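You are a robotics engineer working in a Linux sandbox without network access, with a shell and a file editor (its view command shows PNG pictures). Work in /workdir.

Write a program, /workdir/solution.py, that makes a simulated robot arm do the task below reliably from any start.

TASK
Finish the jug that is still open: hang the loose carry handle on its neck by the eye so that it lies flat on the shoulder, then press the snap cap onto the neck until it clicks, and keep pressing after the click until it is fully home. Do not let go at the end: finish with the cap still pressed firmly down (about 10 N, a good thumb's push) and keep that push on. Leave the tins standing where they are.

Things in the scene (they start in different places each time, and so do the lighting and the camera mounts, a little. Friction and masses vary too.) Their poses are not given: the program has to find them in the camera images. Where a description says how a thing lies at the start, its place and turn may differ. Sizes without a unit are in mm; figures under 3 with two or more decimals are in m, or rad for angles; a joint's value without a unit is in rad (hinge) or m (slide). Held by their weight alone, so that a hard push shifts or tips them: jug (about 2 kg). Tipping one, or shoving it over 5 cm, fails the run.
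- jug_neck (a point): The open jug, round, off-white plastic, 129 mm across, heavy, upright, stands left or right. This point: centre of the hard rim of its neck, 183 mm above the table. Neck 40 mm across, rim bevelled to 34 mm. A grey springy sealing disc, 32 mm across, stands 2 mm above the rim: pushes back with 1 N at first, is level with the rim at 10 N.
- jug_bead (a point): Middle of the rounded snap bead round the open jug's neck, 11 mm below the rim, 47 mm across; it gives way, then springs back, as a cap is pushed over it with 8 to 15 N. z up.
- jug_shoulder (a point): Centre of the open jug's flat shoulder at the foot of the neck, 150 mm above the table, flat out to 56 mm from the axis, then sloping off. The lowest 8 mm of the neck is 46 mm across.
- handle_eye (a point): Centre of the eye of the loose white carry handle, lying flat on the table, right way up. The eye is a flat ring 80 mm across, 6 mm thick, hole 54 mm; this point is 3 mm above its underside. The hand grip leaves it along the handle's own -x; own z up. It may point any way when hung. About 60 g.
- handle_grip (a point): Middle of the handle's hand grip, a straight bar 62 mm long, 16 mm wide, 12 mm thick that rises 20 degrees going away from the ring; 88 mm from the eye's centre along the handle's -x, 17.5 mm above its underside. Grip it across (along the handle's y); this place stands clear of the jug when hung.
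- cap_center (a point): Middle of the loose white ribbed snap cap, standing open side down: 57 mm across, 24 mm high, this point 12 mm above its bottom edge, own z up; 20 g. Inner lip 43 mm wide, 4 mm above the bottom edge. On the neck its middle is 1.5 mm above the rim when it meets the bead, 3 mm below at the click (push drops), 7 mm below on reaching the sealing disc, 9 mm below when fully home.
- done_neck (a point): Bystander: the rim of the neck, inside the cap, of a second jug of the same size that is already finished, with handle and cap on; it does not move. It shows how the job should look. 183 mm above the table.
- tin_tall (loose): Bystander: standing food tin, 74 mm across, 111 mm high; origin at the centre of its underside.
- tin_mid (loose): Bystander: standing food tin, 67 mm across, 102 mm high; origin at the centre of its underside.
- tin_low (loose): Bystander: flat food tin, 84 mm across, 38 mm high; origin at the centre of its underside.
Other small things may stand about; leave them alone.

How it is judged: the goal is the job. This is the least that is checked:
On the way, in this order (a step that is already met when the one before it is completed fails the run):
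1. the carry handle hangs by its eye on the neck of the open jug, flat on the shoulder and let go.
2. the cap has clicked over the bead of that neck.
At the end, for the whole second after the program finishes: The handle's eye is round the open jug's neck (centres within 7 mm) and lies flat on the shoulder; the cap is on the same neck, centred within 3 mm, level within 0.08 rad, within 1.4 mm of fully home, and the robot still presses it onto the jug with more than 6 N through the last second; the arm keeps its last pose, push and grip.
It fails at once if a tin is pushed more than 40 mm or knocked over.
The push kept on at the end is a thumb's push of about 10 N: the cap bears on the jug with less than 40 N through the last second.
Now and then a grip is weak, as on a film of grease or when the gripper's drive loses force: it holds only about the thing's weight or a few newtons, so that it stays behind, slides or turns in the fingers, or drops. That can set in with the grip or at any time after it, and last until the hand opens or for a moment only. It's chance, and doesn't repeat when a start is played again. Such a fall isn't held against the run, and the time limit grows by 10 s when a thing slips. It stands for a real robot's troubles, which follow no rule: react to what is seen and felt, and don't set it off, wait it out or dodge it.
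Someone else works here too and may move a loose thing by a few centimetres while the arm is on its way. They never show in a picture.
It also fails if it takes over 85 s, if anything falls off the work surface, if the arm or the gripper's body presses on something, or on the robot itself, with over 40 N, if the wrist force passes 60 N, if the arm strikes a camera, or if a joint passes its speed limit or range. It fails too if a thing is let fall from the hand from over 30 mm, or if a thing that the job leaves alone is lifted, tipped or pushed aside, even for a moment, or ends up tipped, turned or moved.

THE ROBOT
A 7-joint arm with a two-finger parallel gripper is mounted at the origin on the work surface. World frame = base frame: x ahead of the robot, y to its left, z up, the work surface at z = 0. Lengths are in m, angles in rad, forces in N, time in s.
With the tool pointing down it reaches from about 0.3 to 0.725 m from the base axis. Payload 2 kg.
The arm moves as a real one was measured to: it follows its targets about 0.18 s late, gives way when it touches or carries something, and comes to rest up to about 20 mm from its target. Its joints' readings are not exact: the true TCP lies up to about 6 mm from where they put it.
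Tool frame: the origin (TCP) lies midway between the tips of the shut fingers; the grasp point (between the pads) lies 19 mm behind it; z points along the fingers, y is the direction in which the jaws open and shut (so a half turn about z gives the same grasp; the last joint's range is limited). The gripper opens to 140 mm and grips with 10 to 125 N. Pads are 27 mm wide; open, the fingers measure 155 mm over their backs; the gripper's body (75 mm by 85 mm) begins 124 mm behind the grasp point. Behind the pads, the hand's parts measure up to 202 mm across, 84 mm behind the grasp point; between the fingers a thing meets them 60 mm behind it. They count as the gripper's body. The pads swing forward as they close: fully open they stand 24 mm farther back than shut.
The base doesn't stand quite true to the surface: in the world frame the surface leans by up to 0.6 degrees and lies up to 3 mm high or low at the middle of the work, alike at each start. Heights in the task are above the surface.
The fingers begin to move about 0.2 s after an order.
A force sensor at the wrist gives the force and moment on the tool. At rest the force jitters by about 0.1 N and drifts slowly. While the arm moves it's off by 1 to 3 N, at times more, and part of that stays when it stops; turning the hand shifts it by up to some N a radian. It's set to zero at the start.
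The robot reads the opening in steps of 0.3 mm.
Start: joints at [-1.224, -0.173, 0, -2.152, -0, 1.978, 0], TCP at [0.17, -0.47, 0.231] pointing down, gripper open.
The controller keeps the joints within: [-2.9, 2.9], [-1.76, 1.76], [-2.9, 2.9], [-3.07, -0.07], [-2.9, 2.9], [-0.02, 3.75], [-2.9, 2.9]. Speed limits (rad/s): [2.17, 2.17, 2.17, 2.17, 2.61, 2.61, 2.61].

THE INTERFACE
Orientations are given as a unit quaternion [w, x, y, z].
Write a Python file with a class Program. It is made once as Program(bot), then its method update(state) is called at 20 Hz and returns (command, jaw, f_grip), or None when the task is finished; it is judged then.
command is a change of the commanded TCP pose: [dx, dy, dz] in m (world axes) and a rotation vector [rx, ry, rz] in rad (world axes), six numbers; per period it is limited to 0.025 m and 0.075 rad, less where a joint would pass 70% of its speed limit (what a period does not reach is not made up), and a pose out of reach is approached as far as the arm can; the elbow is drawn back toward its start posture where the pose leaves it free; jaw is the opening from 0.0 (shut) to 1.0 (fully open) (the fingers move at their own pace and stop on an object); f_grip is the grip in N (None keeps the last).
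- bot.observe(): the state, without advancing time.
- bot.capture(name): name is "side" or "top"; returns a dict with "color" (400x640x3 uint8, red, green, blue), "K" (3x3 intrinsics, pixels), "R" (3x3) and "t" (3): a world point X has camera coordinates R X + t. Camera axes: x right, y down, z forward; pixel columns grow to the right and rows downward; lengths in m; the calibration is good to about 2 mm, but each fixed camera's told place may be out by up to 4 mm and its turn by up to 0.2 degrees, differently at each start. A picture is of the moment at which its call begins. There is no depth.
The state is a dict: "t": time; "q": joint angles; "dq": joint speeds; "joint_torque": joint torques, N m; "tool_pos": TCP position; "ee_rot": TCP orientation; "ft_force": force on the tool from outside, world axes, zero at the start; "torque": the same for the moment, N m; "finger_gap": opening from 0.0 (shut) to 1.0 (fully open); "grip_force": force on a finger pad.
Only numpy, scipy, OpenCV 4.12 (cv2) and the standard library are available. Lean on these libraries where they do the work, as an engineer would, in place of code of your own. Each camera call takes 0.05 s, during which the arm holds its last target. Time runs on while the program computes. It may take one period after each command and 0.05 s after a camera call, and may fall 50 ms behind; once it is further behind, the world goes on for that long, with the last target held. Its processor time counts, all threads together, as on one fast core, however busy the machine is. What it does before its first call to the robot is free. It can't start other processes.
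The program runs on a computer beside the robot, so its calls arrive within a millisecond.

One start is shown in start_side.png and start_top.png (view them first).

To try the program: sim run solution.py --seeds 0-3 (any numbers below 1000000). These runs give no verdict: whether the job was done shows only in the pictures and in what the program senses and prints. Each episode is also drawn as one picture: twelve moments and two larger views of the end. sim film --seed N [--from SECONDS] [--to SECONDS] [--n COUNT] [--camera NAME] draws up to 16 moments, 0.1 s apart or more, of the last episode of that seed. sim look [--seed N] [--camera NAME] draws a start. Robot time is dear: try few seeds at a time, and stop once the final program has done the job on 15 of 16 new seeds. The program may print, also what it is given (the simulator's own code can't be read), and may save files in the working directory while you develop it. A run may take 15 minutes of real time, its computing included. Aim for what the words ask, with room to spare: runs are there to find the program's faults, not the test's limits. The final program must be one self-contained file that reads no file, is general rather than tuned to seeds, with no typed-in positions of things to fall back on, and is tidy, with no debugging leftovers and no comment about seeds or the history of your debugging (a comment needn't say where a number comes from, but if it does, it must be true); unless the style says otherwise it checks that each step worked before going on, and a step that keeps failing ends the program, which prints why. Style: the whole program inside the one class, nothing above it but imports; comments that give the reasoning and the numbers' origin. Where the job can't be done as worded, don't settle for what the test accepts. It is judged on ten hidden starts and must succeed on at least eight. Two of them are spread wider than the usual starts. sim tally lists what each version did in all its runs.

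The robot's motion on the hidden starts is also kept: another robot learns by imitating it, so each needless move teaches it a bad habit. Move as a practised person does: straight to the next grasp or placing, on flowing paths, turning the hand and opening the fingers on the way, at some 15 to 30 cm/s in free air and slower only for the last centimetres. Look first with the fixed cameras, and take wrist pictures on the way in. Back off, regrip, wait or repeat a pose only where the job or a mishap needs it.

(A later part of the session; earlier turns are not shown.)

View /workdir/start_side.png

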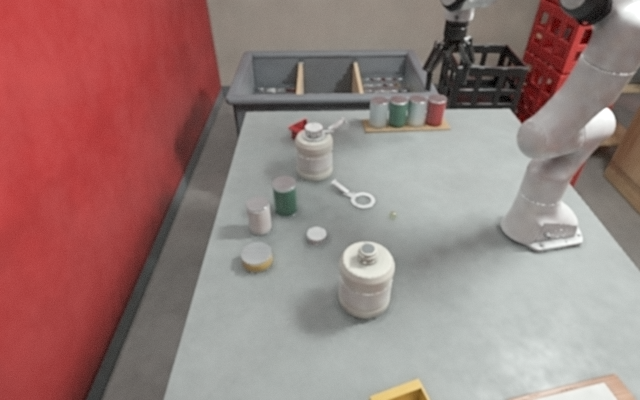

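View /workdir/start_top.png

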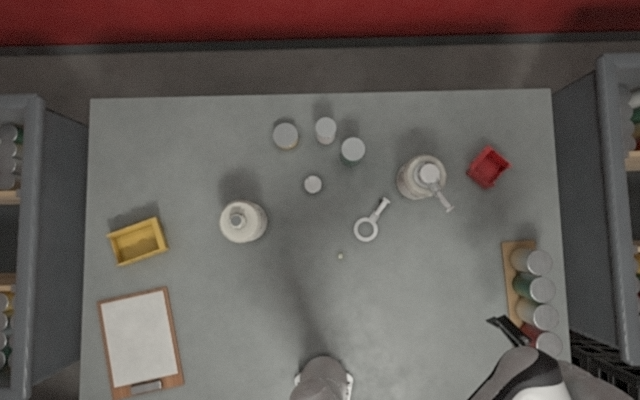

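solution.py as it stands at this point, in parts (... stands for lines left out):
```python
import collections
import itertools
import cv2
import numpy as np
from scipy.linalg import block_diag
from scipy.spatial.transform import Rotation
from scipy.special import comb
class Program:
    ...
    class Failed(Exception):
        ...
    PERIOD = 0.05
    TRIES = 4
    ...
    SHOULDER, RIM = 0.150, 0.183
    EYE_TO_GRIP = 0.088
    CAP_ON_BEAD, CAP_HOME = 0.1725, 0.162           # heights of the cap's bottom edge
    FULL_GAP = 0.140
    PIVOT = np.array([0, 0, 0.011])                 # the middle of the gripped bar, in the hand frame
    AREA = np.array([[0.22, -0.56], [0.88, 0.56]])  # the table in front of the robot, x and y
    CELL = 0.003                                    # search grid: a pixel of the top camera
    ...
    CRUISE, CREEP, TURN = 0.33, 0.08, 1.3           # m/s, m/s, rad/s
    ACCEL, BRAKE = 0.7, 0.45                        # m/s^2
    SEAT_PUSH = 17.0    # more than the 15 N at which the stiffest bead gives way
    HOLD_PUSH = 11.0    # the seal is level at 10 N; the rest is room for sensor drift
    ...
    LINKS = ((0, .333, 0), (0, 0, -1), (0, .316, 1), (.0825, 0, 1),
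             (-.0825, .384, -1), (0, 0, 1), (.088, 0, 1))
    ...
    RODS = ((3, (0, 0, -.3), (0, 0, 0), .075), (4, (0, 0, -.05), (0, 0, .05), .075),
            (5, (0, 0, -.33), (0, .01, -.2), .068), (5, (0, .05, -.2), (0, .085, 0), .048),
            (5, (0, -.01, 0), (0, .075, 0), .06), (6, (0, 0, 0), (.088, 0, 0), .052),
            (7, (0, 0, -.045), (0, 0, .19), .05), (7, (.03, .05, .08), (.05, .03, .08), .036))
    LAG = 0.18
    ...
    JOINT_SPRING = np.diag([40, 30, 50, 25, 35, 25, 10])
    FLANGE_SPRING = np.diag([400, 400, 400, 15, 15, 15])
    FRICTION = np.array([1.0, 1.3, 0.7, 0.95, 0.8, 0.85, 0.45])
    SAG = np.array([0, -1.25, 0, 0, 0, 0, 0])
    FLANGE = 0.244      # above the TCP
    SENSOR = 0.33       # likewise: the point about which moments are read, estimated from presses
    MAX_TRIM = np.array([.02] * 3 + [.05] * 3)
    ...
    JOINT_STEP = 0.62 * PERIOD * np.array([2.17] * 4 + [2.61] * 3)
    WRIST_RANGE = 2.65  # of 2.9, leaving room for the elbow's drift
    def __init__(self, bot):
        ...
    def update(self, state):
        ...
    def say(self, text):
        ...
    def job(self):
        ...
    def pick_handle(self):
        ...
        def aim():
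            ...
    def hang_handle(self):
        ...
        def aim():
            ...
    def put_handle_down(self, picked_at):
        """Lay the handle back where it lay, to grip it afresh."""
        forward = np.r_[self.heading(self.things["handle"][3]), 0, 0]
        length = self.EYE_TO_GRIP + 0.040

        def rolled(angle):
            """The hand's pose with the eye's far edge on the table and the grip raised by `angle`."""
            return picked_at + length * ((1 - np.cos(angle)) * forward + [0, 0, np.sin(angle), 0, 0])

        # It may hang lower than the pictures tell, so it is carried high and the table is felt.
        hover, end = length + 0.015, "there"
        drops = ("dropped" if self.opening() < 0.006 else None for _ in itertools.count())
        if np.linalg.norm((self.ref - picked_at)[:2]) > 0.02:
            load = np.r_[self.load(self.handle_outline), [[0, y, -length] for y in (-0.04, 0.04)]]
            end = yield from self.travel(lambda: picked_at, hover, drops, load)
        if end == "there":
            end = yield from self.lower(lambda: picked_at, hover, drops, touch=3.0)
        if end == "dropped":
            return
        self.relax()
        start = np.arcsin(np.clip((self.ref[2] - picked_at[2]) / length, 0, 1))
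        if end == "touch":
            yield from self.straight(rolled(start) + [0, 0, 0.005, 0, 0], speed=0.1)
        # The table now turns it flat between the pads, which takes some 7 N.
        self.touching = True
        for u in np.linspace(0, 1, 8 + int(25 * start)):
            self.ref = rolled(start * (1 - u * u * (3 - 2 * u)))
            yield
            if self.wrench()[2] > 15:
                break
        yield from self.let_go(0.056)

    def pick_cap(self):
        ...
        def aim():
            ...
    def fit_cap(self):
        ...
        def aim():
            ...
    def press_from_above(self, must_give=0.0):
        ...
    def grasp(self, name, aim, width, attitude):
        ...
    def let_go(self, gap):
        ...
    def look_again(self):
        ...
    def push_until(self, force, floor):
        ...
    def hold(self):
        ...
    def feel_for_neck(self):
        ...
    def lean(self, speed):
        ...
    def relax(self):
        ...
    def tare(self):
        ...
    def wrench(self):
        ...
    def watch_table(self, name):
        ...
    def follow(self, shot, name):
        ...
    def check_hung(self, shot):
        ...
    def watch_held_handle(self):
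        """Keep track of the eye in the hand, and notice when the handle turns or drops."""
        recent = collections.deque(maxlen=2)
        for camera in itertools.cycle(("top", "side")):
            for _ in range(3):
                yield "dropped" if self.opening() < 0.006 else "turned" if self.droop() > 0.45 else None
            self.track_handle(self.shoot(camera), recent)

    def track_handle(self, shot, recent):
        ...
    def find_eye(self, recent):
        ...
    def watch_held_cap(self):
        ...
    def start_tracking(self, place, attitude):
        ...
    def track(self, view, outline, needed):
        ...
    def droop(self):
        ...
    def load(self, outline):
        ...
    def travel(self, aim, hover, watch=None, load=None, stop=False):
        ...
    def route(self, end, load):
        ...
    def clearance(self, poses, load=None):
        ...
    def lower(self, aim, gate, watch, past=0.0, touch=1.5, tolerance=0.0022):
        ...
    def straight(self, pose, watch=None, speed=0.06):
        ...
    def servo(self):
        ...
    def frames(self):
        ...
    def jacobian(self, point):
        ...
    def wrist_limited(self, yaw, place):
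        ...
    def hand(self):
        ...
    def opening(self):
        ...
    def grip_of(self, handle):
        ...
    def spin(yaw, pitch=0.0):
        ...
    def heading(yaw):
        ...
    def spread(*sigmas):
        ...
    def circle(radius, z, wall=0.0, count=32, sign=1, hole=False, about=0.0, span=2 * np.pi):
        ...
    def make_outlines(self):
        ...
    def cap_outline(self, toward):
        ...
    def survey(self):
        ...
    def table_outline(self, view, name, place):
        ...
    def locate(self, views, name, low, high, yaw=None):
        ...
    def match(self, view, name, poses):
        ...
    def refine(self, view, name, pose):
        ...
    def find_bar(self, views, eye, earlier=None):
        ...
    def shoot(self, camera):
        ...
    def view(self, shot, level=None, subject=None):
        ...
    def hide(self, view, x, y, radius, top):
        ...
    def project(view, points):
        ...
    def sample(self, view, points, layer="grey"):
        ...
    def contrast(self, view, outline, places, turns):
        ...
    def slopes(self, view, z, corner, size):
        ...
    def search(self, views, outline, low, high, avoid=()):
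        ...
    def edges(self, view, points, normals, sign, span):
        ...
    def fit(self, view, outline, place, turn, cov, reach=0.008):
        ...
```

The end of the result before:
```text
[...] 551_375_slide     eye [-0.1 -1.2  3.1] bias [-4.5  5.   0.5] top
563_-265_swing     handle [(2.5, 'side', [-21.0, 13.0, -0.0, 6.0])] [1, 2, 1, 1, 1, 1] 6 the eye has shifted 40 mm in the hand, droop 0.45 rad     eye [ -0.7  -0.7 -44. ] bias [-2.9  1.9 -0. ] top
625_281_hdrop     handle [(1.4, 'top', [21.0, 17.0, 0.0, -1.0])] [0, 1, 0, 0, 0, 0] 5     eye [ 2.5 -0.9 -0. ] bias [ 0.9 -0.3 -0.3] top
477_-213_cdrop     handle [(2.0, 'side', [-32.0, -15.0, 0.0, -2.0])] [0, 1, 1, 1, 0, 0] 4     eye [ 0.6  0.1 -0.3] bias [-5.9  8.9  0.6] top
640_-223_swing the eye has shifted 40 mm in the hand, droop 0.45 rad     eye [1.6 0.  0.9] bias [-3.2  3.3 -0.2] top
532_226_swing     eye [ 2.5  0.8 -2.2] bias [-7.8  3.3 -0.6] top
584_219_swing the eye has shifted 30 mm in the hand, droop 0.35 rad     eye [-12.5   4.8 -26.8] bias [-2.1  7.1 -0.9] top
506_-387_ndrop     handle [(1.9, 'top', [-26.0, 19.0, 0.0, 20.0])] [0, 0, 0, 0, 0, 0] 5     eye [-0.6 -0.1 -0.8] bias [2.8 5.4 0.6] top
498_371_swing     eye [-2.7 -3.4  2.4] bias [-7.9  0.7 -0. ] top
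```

```bash
cd /workdir && sed -i "s/S\['t'\]+0.6/S['t']+0.08/" i_ndrop.py; grep -n "S\['t'\]+" i_ndrop.py; python3 mkdev.py i_ndrop.py dev_ndrop.py;python3 mkdev.py i_swing.py dev_swing.py; sed -i 's/"turned" if self.droop() > 0.45/"turned" if self.droop() > 0.25/' dev_swing.py
(sim run dev_ndrop.py --seeds 27 > o1.txt 2>&1 &  sim run dev_swing.py --seeds 28 > o2.txt 2>&1; wait); cat o1.txt o2.txt; python3 an.py 506_-387_ndrop 17 22 2 | sed -E 's/ e \[.*trim \[[^]]*\]//' | cut -c1-150;python3 an.py 498_371_swing 6.5 13 3 | sed -E 's/ e \[.*trim \[[^]]*\]//' | cut -c1-150
```

```text
7:    if S['on'] and (self.gap>0 or st['t']>S['t']+0.08):S.update(on=False,done=True);print('   inject ends',st['t'])
9:        if st['t']>S['t']+.4:S['jaw']+=np.clip(.000006*(st['grip_force']-0),-.00002,.00005)*0
seed 27: ran (22.32 s, 0.07 s of it while the program computed)
  peaks (forces smoothed over 0.04 s; joint_speed as a share of its limit): {'wrist_N': 19.18, 'joint_speed': 0.27}; upsets: ['handle was moved 32 mm at 1.9 s']
  printed:
      1.9 s  the handle has moved by 32 mm
      9.3 s  handle on the shoulder
       INJECT 17.1167 fit_cap/travel
       inject ends 17.2167
       WEAK 17.37 0.0 N gap 63.6 z 0.233 fit_cap/travel
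     17.6 s  the cap has slipped out of the fingers
       weak ends 17.62 0.0 N gap 35.3 z 0.208 fit_cap/press_from_above/straight
     20.9 s  cap home and held with 11.7 N
    log 506_-387_ndrop
seed 27 drawn, picture: /workdir/pics/film_51_27.png
1 run
seed 28: ran (33.62 s, 0.07 s of it while the program computed)
  peaks (forces smoothed over 0.04 s; joint_speed as a share of its limit): {'wrist_N': 17.77, 'joint_speed': 0.62}
  printed:
       INJECT 6.125 hang_handle/travel
       WEAK 6.42 3.3 N gap 16.0 z 0.165 hang_handle/travel
       inject ends 6.625
      6.7 s  the eye has shifted 13 mm in the hand, droop 0.15 rad
       weak ends 6.88 51.0 N gap 13.7 z 0.209 hang_handle/travel
      8.3 s  the handle has not reached the shoulder: turned
     21.3 s  handle on the shoulder
     32.2 s  cap home and held with 11.5 N
    log 498_371_swing
seed 28 drawn, picture: /workdir/pics/film_50_28.png
1 run
17.02 fit_cap/travel p [ 507.5 -380.6  254.4] ref-p [ -2.   -9.1 -11.4] F [-0.2 -0.6 -0.4] g 54 63
17.17 fit_cap/travel p [ 503.2 -387.9  248.7] ref-p [  0.6  -4.1 -16.6] F [-0.3 -0.3  0. ] g 54 63
17.32 fit_cap/travel p [ 504.4 -392.7  237.7] ref-p [ -1.3   0.2 -19.9] F [-0.   0.2  0.3] g 54 63
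17.42 fit_cap/travel p [ 504.5 -393.8  227.2] ref-p [ -1.8   1.2 -15.5] F [ 0.1 -0.3  0.5] g 70 0
17.57 fit_cap/lower p [ 503.8 -393.7  211.4] ref-p [-1.2  1.1 -7.6] F [ 0.8  0.3 -1.1] g 48 0
17.67 rom_above/straight p [ 502.5 -392.9  206.3] ref-p [0.2 0.3 1.1] F [-0.7 -0.   0.3] g 23 0
17.77 rom_above/straight p [ 502.5 -392.5  204.6] ref-p [ 0.4 -0.1 10.2] F [ 0.   0.2 -0.3] g 1 0
17.87 rom_above/straight p [ 503.1 -392.5  207. ] ref-p [ 0.1 -0.1 14. ] F [-0.7 -0.  -0.9] g 0 0
17.97 s_from_above/lower p [ 502.8 -392.1  214.1] ref-p [ 0.5 -0.6  3.9] F [-0.3  0.1 -0.3] g 0 0
18.07 s_from_above/lower p [ 502.4 -391.7  222.6] ref-p [  0.8  -0.9 -11.9] F [ 0.5 -0.5  1.3] g 0 0
18.17 s_from_above/lower p [ 502.4 -391.8  223.8] ref-p [  0.8  -0.9 -19.4] F [ 0.1 -0.4  0.8] g 0 0
18.27 s_from_above/lower p [ 502.6 -392.   217.1] ref-p [  0.6  -0.6 -18. ] F [-0.3  0.1 -0.5] g 0 0
18.37 s_from_above/lower p [ 503.1 -392.6  207.2] ref-p [  0.1  -0.  -12.4] F [-0.  -0.2 -1.6] g 0 0
18.47 m_above/push_until p [ 502.2 -392.7  200.1] ref-p [ 0.8  0.1 -7.8] F [-2.1  0.9  6.8] g 0 3
18.57 m_above/push_until p [ 501.8 -392.7  199.8] ref-p [  0.9   0.3 -10. ] F [-1.9  1.4  5.2] g 0 3
18.67 m_above/push_until p [ 501.8 -392.6  199.6] ref-p [  0.6   0.4 -12.3] F [-2.2  1.1  6.7] g 0 3
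18.77 m_above/push_until p [ 501.7 -392.6  199.2] ref-p [  0.4   0.7 -14.5] F [-2.8  1.6  8.3] g 0 4
18.87 m_above/push_until p [ 501.1 -392.4  198.4] ref-p [  0.6   0.7 -16.1] F [-0.9  1.1  4.3] g 0 2
18.97 m_above/push_until p [ 499.4 -392.1  194.8] ref-p [  1.7   0.6 -15. ] F [-4.3  1.6  7.2] g 0 4
19.07 m_above/push_until p [ 498.7 -391.6  193. ] ref-p [  1.9   0.6 -15.7] F [-3.7  2.9 10.1] g 0 5
19.17 m_above/push_until p [ 498.7 -390.6  192.5] ref-p [  1.3   0.  -17.7] F [-3.5  3.2 10.7] g 0 5
19.27 m_above/push_until p [ 499.9 -389.5  189.4] ref-p [ -0.1  -0.8 -17.1] F [0.1 0.2 1.7] g -0 1
19.37 m_above/push_until p [ 501.3 -390.3  187.9] ref-p [ -1.6   0.4 -18.1] F [-2.4  2.5  8.3] g -0 4
19.47 m_above/push_until p [ 501.3 -390.3  187.3] ref-p [ -2.2   0.9 -19.1] F [-3.2  2.9 12.1] g -0 7
19.57 m_above/push_until p [ 501.2 -390.3  187.3] ref-p [ -2.6   1.3 -21.6] F [-2.9  2.6 12.5] g -0 7
19.67 m_above/push_until p [ 501.2 -390.3  187.3] ref-p [ -3.    1.6 -24.1] F [-3.   2.4 14.1] g -0 8
19.77 m_above/push_until p [ 501.2 -390.2  187.2] ref-p [ -3.4   2.  -26. ] F [-3.1  2.7 15.3] g -0 8
19.87 m_above/push_until p [ 501.2 -390.2  187.2] ref-p [ -3.9   2.4 -27.5] F [-3.1  2.7 16.1] g -0 9
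19.97 m_above/push_until p [ 501.2 -390.2  187.2] ref-p [ -4.4   2.8 -28.7] F [-3.1  2.5 16.8] g -0 9
20.07 m_above/push_until p [ 501.2 -390.2  187.2] ref-p [ -4.8   3.1 -29.6] F [-3.   2.6 17.3] g -0 9
20.17 ss_from_above/hold p [ 501.2 -390.2  187.2] ref-p [ -5.2   3.5 -28.5] F [-3.1  2.3 17.6] g -0 9
20.27 ss_from_above/hold p [ 501.2 -390.1  187.2] ref-p [ -5.7   3.8 -25.5] F [-2.7  2.1 16.9] g -0 9
20.37 ss_from_above/hold p [ 501.2 -390.1  187.3] ref-p [ -6.    4.  -23.3] F [-2.   1.6 14.5] g -0 8
20.47 ss_from_above/hold p [ 501.2 -390.1  187.3] ref-p [ -6.3   4.3 -21.5] F [-1.9  1.5 13.9] g -0 7
20.57 ss_from_above/hold p [ 501.2 -390.1  187.4] ref-p [ -6.5   4.5 -20.1] F [-1.8  1.4 13.2] g -0 7
20.67 ss_from_above/hold p [ 501.2 -390.1  187.4] ref-p [ -6.8   4.7 -19.1] F [-1.5  1.3 12.6] g -0 7
20.77 ss_from_above/hold p [ 501.2 -390.1  187.4] ref-p [ -7.    4.9 -18.4] F [-1.6  1.1 12. ] g -0 7
20.87 ss_from_above/hold p [ 501.2 -390.1  187.4] ref-p [ -7.2   5.  -17.9] F [-1.4  1.1 11.7] g -0 6
6.53 hang_handle/travel p [554.5 164.6 177.7] ref-p [-11.   19.4  20.6] F [-0.7 -0.  -0.5] g 16 3
6.72 hang_handle/travel p [542.9 184.4 196.5] ref-p [-12.1  22.5  18.6] F [ 0.6 -0.2 -0.1] g 16 1
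6.92 hang_handle/travel p [532.2 205.9 212.9] ref-p [-16.1  27.4  14.4] F [ 1.   0.  -1.1] g 14 51
7.12 hang_handle/travel p [522.4 234.8 226.3] ref-p [-22.3  24.5  10.7] F [ 0.6 -0.  -0.7] g 14 51
7.33 hang_handle/travel p [508.2 261.5 236.6] ref-p [-25.   25.4   6.5] F [ 0.4 -0.1  0.2] g 14 51
7.53 hang_handle/travel p [483.8 290.3 244.6] ref-p [-18.2  26.    1.9] F [-1.3  0.3 -0.3] g 14 51
7.72 hang_handle/travel p [466.8 310.  247.4] ref-p [-16.4  34.8   2. ] F [-0.6 -0.6 -0.1] g 14 51
7.92 hang_handle/travel p [452.4 331.1 248. ] ref-p [-14.   34.7   0.6] F [ 0.7 -0.9  0.1] g 14 51
8.12 hang_handle/travel p [439.5 353.2 249.2] ref-p [-8.2 24.8 -4.7] F [-0.3 -0.3 -0.5] g 14 51
8.32 handle_down/travel p [426.5 372.9 246.5] ref-p [4.7 5.2 0.7] F [-0.8  2.1 -0.4] g 14 51
8.47 handle_down/travel p [425.8 378.8 244.3] ref-p [ 5.4 -0.7 21.6] F [ 0.1 -0.1 -2.2] g 14 51
8.62 handle_down/travel p [431.4 375.3 255.9] ref-p [ 0.4  1.8 44.5] F [ 1.1 -1.1 -2.7] g 14 51
8.78 handle_down/travel p [434.4 372.8 286.2] ref-p [ 0.1 -0.6 47. ] F [ 1.6 -1.5 -2. ] g 14 51
8.93 handle_down/travel p [435.4 370.5 325.5] ref-p [ 4.6 -8.4 27.1] F [-0.2  0.2  1. ] g 14 51
9.07 handle_down/travel p [438.9 363.  351.9] ref-p [  7.9 -13.3   8.2] F [0.1 0.6 1. ] g 14 51
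9.22 handle_down/travel p [446.5 350.7 361. ] ref-p [ 11.  -20.4   0.2] F [ 0.4 -1.2 -0.7] g 14 51
9.38 handle_down/travel p [456.6 334.6 362.1] ref-p [ 15.9 -31.8  -8. ] F [1.4 0.7 0.6] g 14 51
9.53 handle_down/travel p [470.3 310.  357.4] ref-p [ 17.8 -35.5 -16.1] F [ 1.  -1.8 -0.7] g 14 51
9.68 handle_down/travel p [483.1 281.9 348.6] ref-p [ 20.5 -35.8 -23.3] F [ 1.  -0.1 -1.7] g 14 51
9.82 handle_down/travel p [494.1 257.3 337.3] ref-p [ 25.  -39.6 -31. ] F [-0.   0.2  0.6] g 14 51
9.97 handle_down/travel p [505.9 234.  319.9] ref-p [ 28.8 -44.6 -36.5] F [ 0.7 -0.2  0.3] g 14 51
10.12 handle_down/travel p [520.4 208.8 300.3] ref-p [ 28.1 -44.5 -43.9] F [ 1.   0.5 -0.5] g 14 51
10.28 handle_down/travel p [533.7 182.6 278.3] ref-p [ 24.  -35.2 -51.8] F [ 1.3 -0.  -0.4] g 14 51
10.43 handle_down/travel p [550.6 159.1 248.9] ref-p [ 11.1 -18.9 -54.6] F [-0.1  0.1  0.1] g 14 51
10.57 handle_down/travel p [565.1 141.6 206.8] ref-p [ -2.7  -2.8 -41.5] F [ 0.4 -0.6 -1.2] g 14 51
10.72 handle_down/travel p [567.2 137.8 168.1] ref-p [ -4.7   0.8 -19.1] F [-0.1 -0.2 -2.3] g 14 51
10.88 _handle_down/lower p [565.4 139.4 146.2] ref-p [-2.9 -0.7 -9.2] F [-0.6  1.1  0.6] g 14 51
11.03 _handle_down/lower p [564.9 140.3 138.4] ref-p [ -2.4  -1.7 -13.4] F [-0.7  0.7  2.2] g 14 51
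11.18 _handle_down/lower p [564.7 139.4 130.4] ref-p [ -2.2  -0.7 -17.4] F [-0.1  1.   2.4] g 14 51
11.32 _handle_down/lower p [564.1 138.3 118.7] ref-p [ -1.6   0.4 -17.7] F [-0.   0.8  2.3] g 14 51
11.47 _handle_down/lower p [563.6 137.7 105.4] ref-p [ -1.1   1.  -16.4] F [-0.3  1.7  2.3] g 14 51
11.62 _handle_down/lower p [563.4 137.7  92.6] ref-p [ -0.9   1.  -15.6] F [-0.7  1.1  1.9] g 14 51
11.78 _handle_down/lower p [563.2 137.9  80.4] ref-p [ -0.7   0.8 -15.4] F [-0.4  0.6  1.9] g 14 51
11.93 _handle_down/lower p [563.  137.9  68.6] ref-p [ -0.5   0.8 -15.6] F [-0.9  1.7  1.7] g 14 51
12.07 _handle_down/lower p [562.8 137.9  56.7] ref-p [ -0.3   0.8 -15.7] F [-0.6  1.1  1.9] g 14 51
12.22 ndle_down/straight p [562.9 138.1  45.1] ref-p [0.  1.  0.8] F [-1.7 -1.2  8.6] g 14 52
12.38 ndle_down/straight p [564.8 138.5  43.5] ref-p [-1.8  6.3  6.6] F [-1.5 -0.4  6.2] g 14 51
12.53 le/put_handle_down p [563.6 144.   49.1] ref-p [-0.7  0.1 -6.1] F [-0.4  1.3  2.6] g 14 51
12.68 le/put_handle_down p [562.7 147.6  49.4] ref-p [  0.1  -5.8 -15.5] F [-0.6  1.3  1.5] g 14 51
12.82 le/put_handle_down p [561.1 146.9  46.7] ref-p [  1.5  -7.3 -25.1] F [-0.4  1.4  2.2] g 14 51
12.97 le/put_handle_down p [559.7 145.1  41.9] ref-p [  2.8  -6.4 -31.2] F [-0.8  1.4  8.9] g 14 51
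```

```bash
cd /workdir && sed -i 's/hover, drops, touch=3.0)/hover, drops, touch=5.0)/' solution.py && sed -n 10,70p solution.py && sed -n 140,310p solution.py && awk 'length>110{print FILENAME": "FNR": "length}' solution.py; grep -niE "seed|dbg|debug|todo" solution.py
```

```bash
cd /workdir && sim run solution.py --seeds 100-103
```

```text

class Program:
    """Hang the carry handle on the open jug, then press the snap cap home and hold it there.

    Things are found by fitting their known outlines to edges in the two fixed cameras. Cameras
    and arm disagree by more than the neck's clearance, so what is carried is measured against
    the neck on the way there, and the last millimetres are felt with the wrist sensor.

    The job is a generator that yields once per control period. A pose of the hand is
    [x, y, z, yaw, pitch], the pitch being about the jaw axis; that of a thing is [x, y, z, yaw].
    The hand frame sits at the TCP with z up and y along the jaws.
    """

    class Failed(Exception):
        """A step keeps failing; the message says which."""

    PERIOD = 0.05
    TRIES = 4

    # Sizes from the task description.
    SHOULDER, RIM = 0.150, 0.183
    EYE_TO_GRIP = 0.088
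    CAP_ON_BEAD, CAP_HOME = 0.1725, 0.162           # heights of the cap's bottom edge
    FULL_GAP = 0.140
    PIVOT = np.array([0, 0, 0.011])                 # the middle of the gripped bar, in the hand frame

    AREA = np.array([[0.22, -0.56], [0.88, 0.56]])  # the table in front of the robot, x and y
    CELL = 0.003                                    # search grid: a pixel of the top camera

    # Speeds hold between pictures; with a picture every fourth period the arm makes 3/4 of them.
    CRUISE, CREEP, TURN = 0.33, 0.08, 1.3           # m/s, m/s, rad/s
    ACCEL, BRAKE = 0.7, 0.45                        # m/s^2
    SEAT_PUSH = 17.0    # more than the 15 N at which the stiffest bead gives way
    HOLD_PUSH = 11.0    # the seal is level at 10 N; the rest is room for sensor drift

    # The arm's links as modified DH rows: a, d, sine of the twist.
    LINKS = ((0, .333, 0), (0, 0, -1), (0, .316, 1), (.0825, 0, 1),
             (-.0825, .384, -1), (0, 0, 1), (.088, 0, 1))
    # What of the arm can hide things: link number, the two ends of a rod in its frame, radius.
    RODS = ((3, (0, 0, -.3), (0, 0, 0), .075), (4, (0, 0, -.05), (0, 0, .05), .075),
            (5, (0, 0, -.33), (0, .01, -.2), .068), (5, (0, .05, -.2), (0, .085, 0), .048),
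            (5, (0, -.01, 0), (0, .075, 0), .06), (6, (0, 0, 0), (.088, 0, 0), .052),
            (7, (0, 0, -.045), (0, 0, .19), .05), (7, (.03, .05, .08), (.05, .03, .08), .036))
    LAG = 0.18
    # Fitted to logged moves: the arm acts as springs on its joints plus one on its flange
    # (N m/rad, N/m), working against joint friction and a slight sag of the shoulder (N m).
    JOINT_SPRING = np.diag([40, 30, 50, 25, 35, 25, 10])
    FLANGE_SPRING = np.diag([400, 400, 400, 15, 15, 15])
    FRICTION = np.array([1.0, 1.3, 0.7, 0.95, 0.8, 0.85, 0.45])
    SAG = np.array([0, -1.25, 0, 0, 0, 0, 0])
    FLANGE = 0.244      # above the TCP
    SENSOR = 0.33       # likewise: the point about which moments are read, estimated from presses
    MAX_TRIM = np.array([.02] * 3 + [.05] * 3)
    # Joint steps under the controller's 70 % cut-off, so that no command is cut short.
    JOINT_STEP = 0.62 * PERIOD * np.array([2.17] * 4 + [2.61] * 3)
    WRIST_RANGE = 2.65  # of 2.9, leaving room for the elbow's drift

    def __init__(self, bot):
        self.bot = bot
        self.state = bot.observe()
        self.make_outlines()
            return np.r_[(self.grip_of(handle) - self.bias)[:2], 0.007, handle[3] + flip, 0]

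        self.gap, self.squeeze = 0.056, 50.0
        return (yield from self.grasp("handle", aim, 0.016, self.spin(-flip)))

    def hang_handle(self):
        """Lower the eye over the neck until the shoulder is felt, and let go."""
        picked_at, nudge = self.ref.copy(), np.zeros(3)

        def aim():
            # If the handle has turned a little in the fingers, the hand leans to level it.
            pitch = -self.droop() * np.sign(self.held[1][0, 0]) * (abs(self.droop()) > 0.05)
            seat = self.neck + nudge + [0, 0, self.SHOULDER] - self.bias
            return np.r_[seat - self.spin(self.neck_yaw, pitch) @ self.held[0], self.neck_yaw, pitch]

        watch = self.watch_held_handle()
        gate = self.RIM + 0.002 - self.SHOULDER
        end = yield from self.travel(aim, gate + 0.022, watch, self.load(self.handle_outline))
        for attempt in range(self.TRIES):
            if end == "there":
                end = yield from self.lower(aim, gate, watch, past=0.012)
            if end != "touch":
                break
            touched = self.state["tool_pos"]
            # A light push lets the bevel and the bead guide an eye that is a little off.
            yield from self.push_until(3.0, floor=aim()[2] - 0.012)
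            height = self.state["tool_pos"][2] - aim()[2]
            # The eye can catch on the rim, the bead or, 8 mm up, the neck's foot. So low a stop
            # that is still there after a correction is the shoulder, misjudged by the cameras.
            if height < (0.010 if attempt else 0.006):
                break
            self.say(f"the eye has caught on the neck, {height * 1000:.0f} mm too high")
            toward = yield from self.feel_for_neck()
            nudge[:2] += toward * (0.005 if height > 0.015 else 0.002)
            end = yield from self.straight(aim() + [0, 0, height + 0.008, 0, 0], watch)
        else:
            end = "caught"
        if end != "touch":
            self.say(f"the handle has not reached the shoulder: {end}")
            if end != "dropped":
                yield from self.put_handle_down(picked_at)
            return False

        # Whatever the hand had to give way is aiming error, which the cap should not repeat.
        # An eye that slid over the bead was off by its 3.5 mm of play on top of that.
        slid = self.state["tool_pos"] - touched
        if slid[2] < -0.012 and np.hypot(*slid[:2]) > 0.001:
            nudge[:2] += slid[:2] * (1 + 0.0035 / np.hypot(*slid[:2]))
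        self.bias -= nudge
        heading = self.hand()[1] @ self.held[1][:, 0]
        self.hung = np.r_[self.neck[:2], self.SHOULDER, np.arctan2(heading[1], heading[0])]
        self.hung_seen = False
        self.say("handle on the shoulder")
        yield from self.let_go(0.05)
        return True

    def put_handle_down(self, picked_at):
        """Lay the handle back where it lay, to grip it afresh."""
        forward = np.r_[self.heading(self.things["handle"][3]), 0, 0]
        length = self.EYE_TO_GRIP + 0.040

        def rolled(angle):
            """The hand's pose with the eye's far edge on the table and the grip raised by `angle`."""
            return picked_at + length * ((1 - np.cos(angle)) * forward + [0, 0, np.sin(angle), 0, 0])

        # It may hang lower than the pictures tell, so it is carried high and the table is felt.
        hover, end = length + 0.015, "there"
        drops = ("dropped" if self.opening() < 0.006 else None for _ in itertools.count())
        if np.linalg.norm((self.ref - picked_at)[:2]) > 0.02:
            load = np.r_[self.load(self.handle_outline), [[0, y, -length] for y in (-0.04, 0.04)]]
            end = yield from self.travel(lambda: picked_at, hover, drops, load)
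        if end == "there":
            end = yield from self.lower(lambda: picked_at, hover, drops, touch=5.0)
        if end == "dropped":
            return
        self.relax()
        start = np.arcsin(np.clip((self.ref[2] - picked_at[2]) / length, 0, 1))
        if end == "touch":
            yield from self.straight(rolled(start) + [0, 0, 0.005, 0, 0], speed=0.1)
        # The table now turns it flat between the pads, which takes some 7 N.
        self.touching = True
        for u in np.linspace(0, 1, 8 + int(25 * start)):
            self.ref = rolled(start * (1 - u * u * (3 - 2 * u)))
            yield
            if self.wrench()[2] > 15:
                break
        yield from self.let_go(0.056)

    def pick_cap(self):
        """Grip the cap with the jaws turned as at the neck, unless a neighbour is in the way."""
        self.gap, self.squeeze = 0.090, 60.0
        yaws = self.wrist_limited(self.neck_yaw + np.linspace(-1.6, 1.6, 33), self.things["cap"])
        room = self.clearance(np.c_[np.tile(self.things["cap"][:3], (len(yaws), 1)), yaws])
        yaw = yaws[np.argmax(np.minimum(room, 0.04) - 0.008 * abs(yaws - self.neck_yaw))]

        def aim():
            # The tips end 8 mm above the cap's edge, which keeps them off the handle at the end.
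            return np.r_[self.things["cap"][:2] - self.bias[:2], 0.005, yaw, 0]

        return (yield from self.grasp("cap", aim, 0.057, np.eye(3)))

    def fit_cap(self):
        """Set the cap on the neck, press it over the bead and keep the push on."""
        nudge = np.zeros(3)

        def aim():
            seat = self.neck + nudge + [0, 0, self.CAP_ON_BEAD] - self.bias
            return np.r_[seat - self.spin(self.neck_yaw) @ self.held[0], self.neck_yaw, 0]

        watch = self.watch_held_cap()
        gate = self.RIM + 0.002 - self.CAP_ON_BEAD
        end = yield from self.travel(aim, gate + 0.024, watch, self.load(self.circle(0.0285, 0)))
        for _ in range(self.TRIES):
            if end == "there":
                end = yield from self.lower(aim, gate, watch, past=0.012)
            if end == "dropped":
                self.say("the cap has slipped out of the fingers")
                # Right above the neck it will have landed on the bead, 10 mm short of home.
                above = np.linalg.norm((self.state["tool_pos"] + self.bias - self.neck)[:2]) < 0.015
                return above and (yield from self.press_from_above(must_give=0.006))
            if end == "touch":
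                # Home is 10.5 mm down. Fingers that slide down the cap meet the handle at 19 mm.
                firm, stroke = yield from self.push_until(self.SEAT_PUSH, floor=aim()[2] - 0.016)
                # From the crest of the bead to the hard rim the hand was measured to travel 8.5 to
                # 9 mm. Less means a cap that sits askew in the fingers, more that they slid.
                if firm and 0.0078 < stroke < 0.0115 and (yield from self.hold()):
                    return True
                if firm and not stroke and self.state["tool_pos"][2] > aim()[2] + 0.002:
                    self.say("the cap has caught on the rim")
                    nudge[:2] += 0.006 * (yield from self.feel_for_neck())
                    end = yield from self.straight(aim() + [0, 0, gate + 0.008, 0, 0], watch)
                    continue
            self.say("the cap has shifted in the fingers; pressing it from above instead")
            self.bias -= nudge
            yield from self.let_go(0.072)
            return (yield from self.press_from_above())
        raise self.Failed("the cap keeps catching on the rim")

    def press_from_above(self, must_give=0.0):
        """Push a cap that sits on the neck home with the shut fingertips."""
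        top = np.r_[self.neck[:2] - self.bias[:2], self.CAP_HOME + 0.024, self.neck_yaw, 0]
        yield from self.straight(top + [0, 0, 0.036, 0, 0], speed=0.08)
        self.gap = 0.0
        for _ in range(20):
            if self.opening() > 0.004:
                yield
        yield from self.lower(lambda: top, 0.024, itertools.repeat(None), past=0.012)
        touched = self.state["tool_pos"][2]
        firm, _ = yield from self.push_until(self.SEAT_PUSH, floor=top[2] - 0.012)
        height = self.state["tool_pos"][2]
        if must_give and touched - height < must_give:
            self.say("the cap has not landed on the neck")
            self.relax()
            return False
        # No bead bears that push, and caught on the rim the cap would stand 17 mm higher or more.
        if not (firm and height < top[2] + 0.010 and (yield from self.hold())):
            raise self.Failed("the cap does not go home")
        return True

    def grasp(self, name, aim, width, attitude):
        """Go to a thing on the table, following it if it is moved, and close on it."""
        watch = self.watch_table(name)
        yield from self.travel(aim, 0.05, watch)
        if name == "cap" and not self.hung_seen:
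            self.say("the handle has not been seen on the jug")
            return False
        if (yield from self.lower(aim, 0.03, watch, touch=4.0, tolerance=0.005)) == "touch":
            self.relax()
            if self.state["tool_pos"][2] > aim()[2] + 0.008:
                self.say(f"the fingers have come down on the {name}")
                return False
```

```text
seed 100: ran (22.2 s)
  peaks (forces smoothed over 0.04 s; joint_speed as a share of its limit): {'wrist_N': 17.84, 'joint_speed': 0.62}
  printed:
     10.1 s  handle on the shoulder
     20.9 s  cap home and held with 11.5 N
seed 101: ran (21.55 s, 0.05 s of it while the program computed)
  peaks (forces smoothed over 0.04 s; joint_speed as a share of its limit): {'wrist_N': 18.1, 'joint_speed': 0.34}
  printed:
      9.5 s  handle on the shoulder
     20.2 s  cap home and held with 11.4 N
seed 102: ran (20.86 s, 0.06 s of it while the program computed)
  peaks (forces smoothed over 0.04 s; joint_speed as a share of its limit): {'wrist_N': 19.58, 'joint_speed': 0.3}; upsets: ['handle was moved 26 mm at 2.0 s']
  printed:
      2.1 s  the handle has moved by 25 mm
      9.1 s  handle on the shoulder
     19.6 s  cap home and held with 11.5 N
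seed 103: ran (24.42 s, 0.07 s of it while the program computed)
  peaks (forces smoothed over 0.04 s; joint_speed as a share of its limit): {'wrist_N': 19.47, 'joint_speed': 0.3}; upsets: ['handle was moved 18 mm at 2.3 s']
  printed:
      2.3 s  the handle has moved by 18 mm
      9.0 s  handle on the shoulder
     18.7 s  the cap has shifted in the fingers; pressing it from above instead
     23.1 s  cap home and held with 11.4 N
seed 100 drawn, picture: /workdir/pics/film_55_100.png
seed 101 drawn, picture: /workdir/pics/film_55_101.png
seed 102 drawn, picture: /workdir/pics/film_55_102.png
seed 103 drawn, picture: /workdir/pics/film_55_103.png
4 run
```

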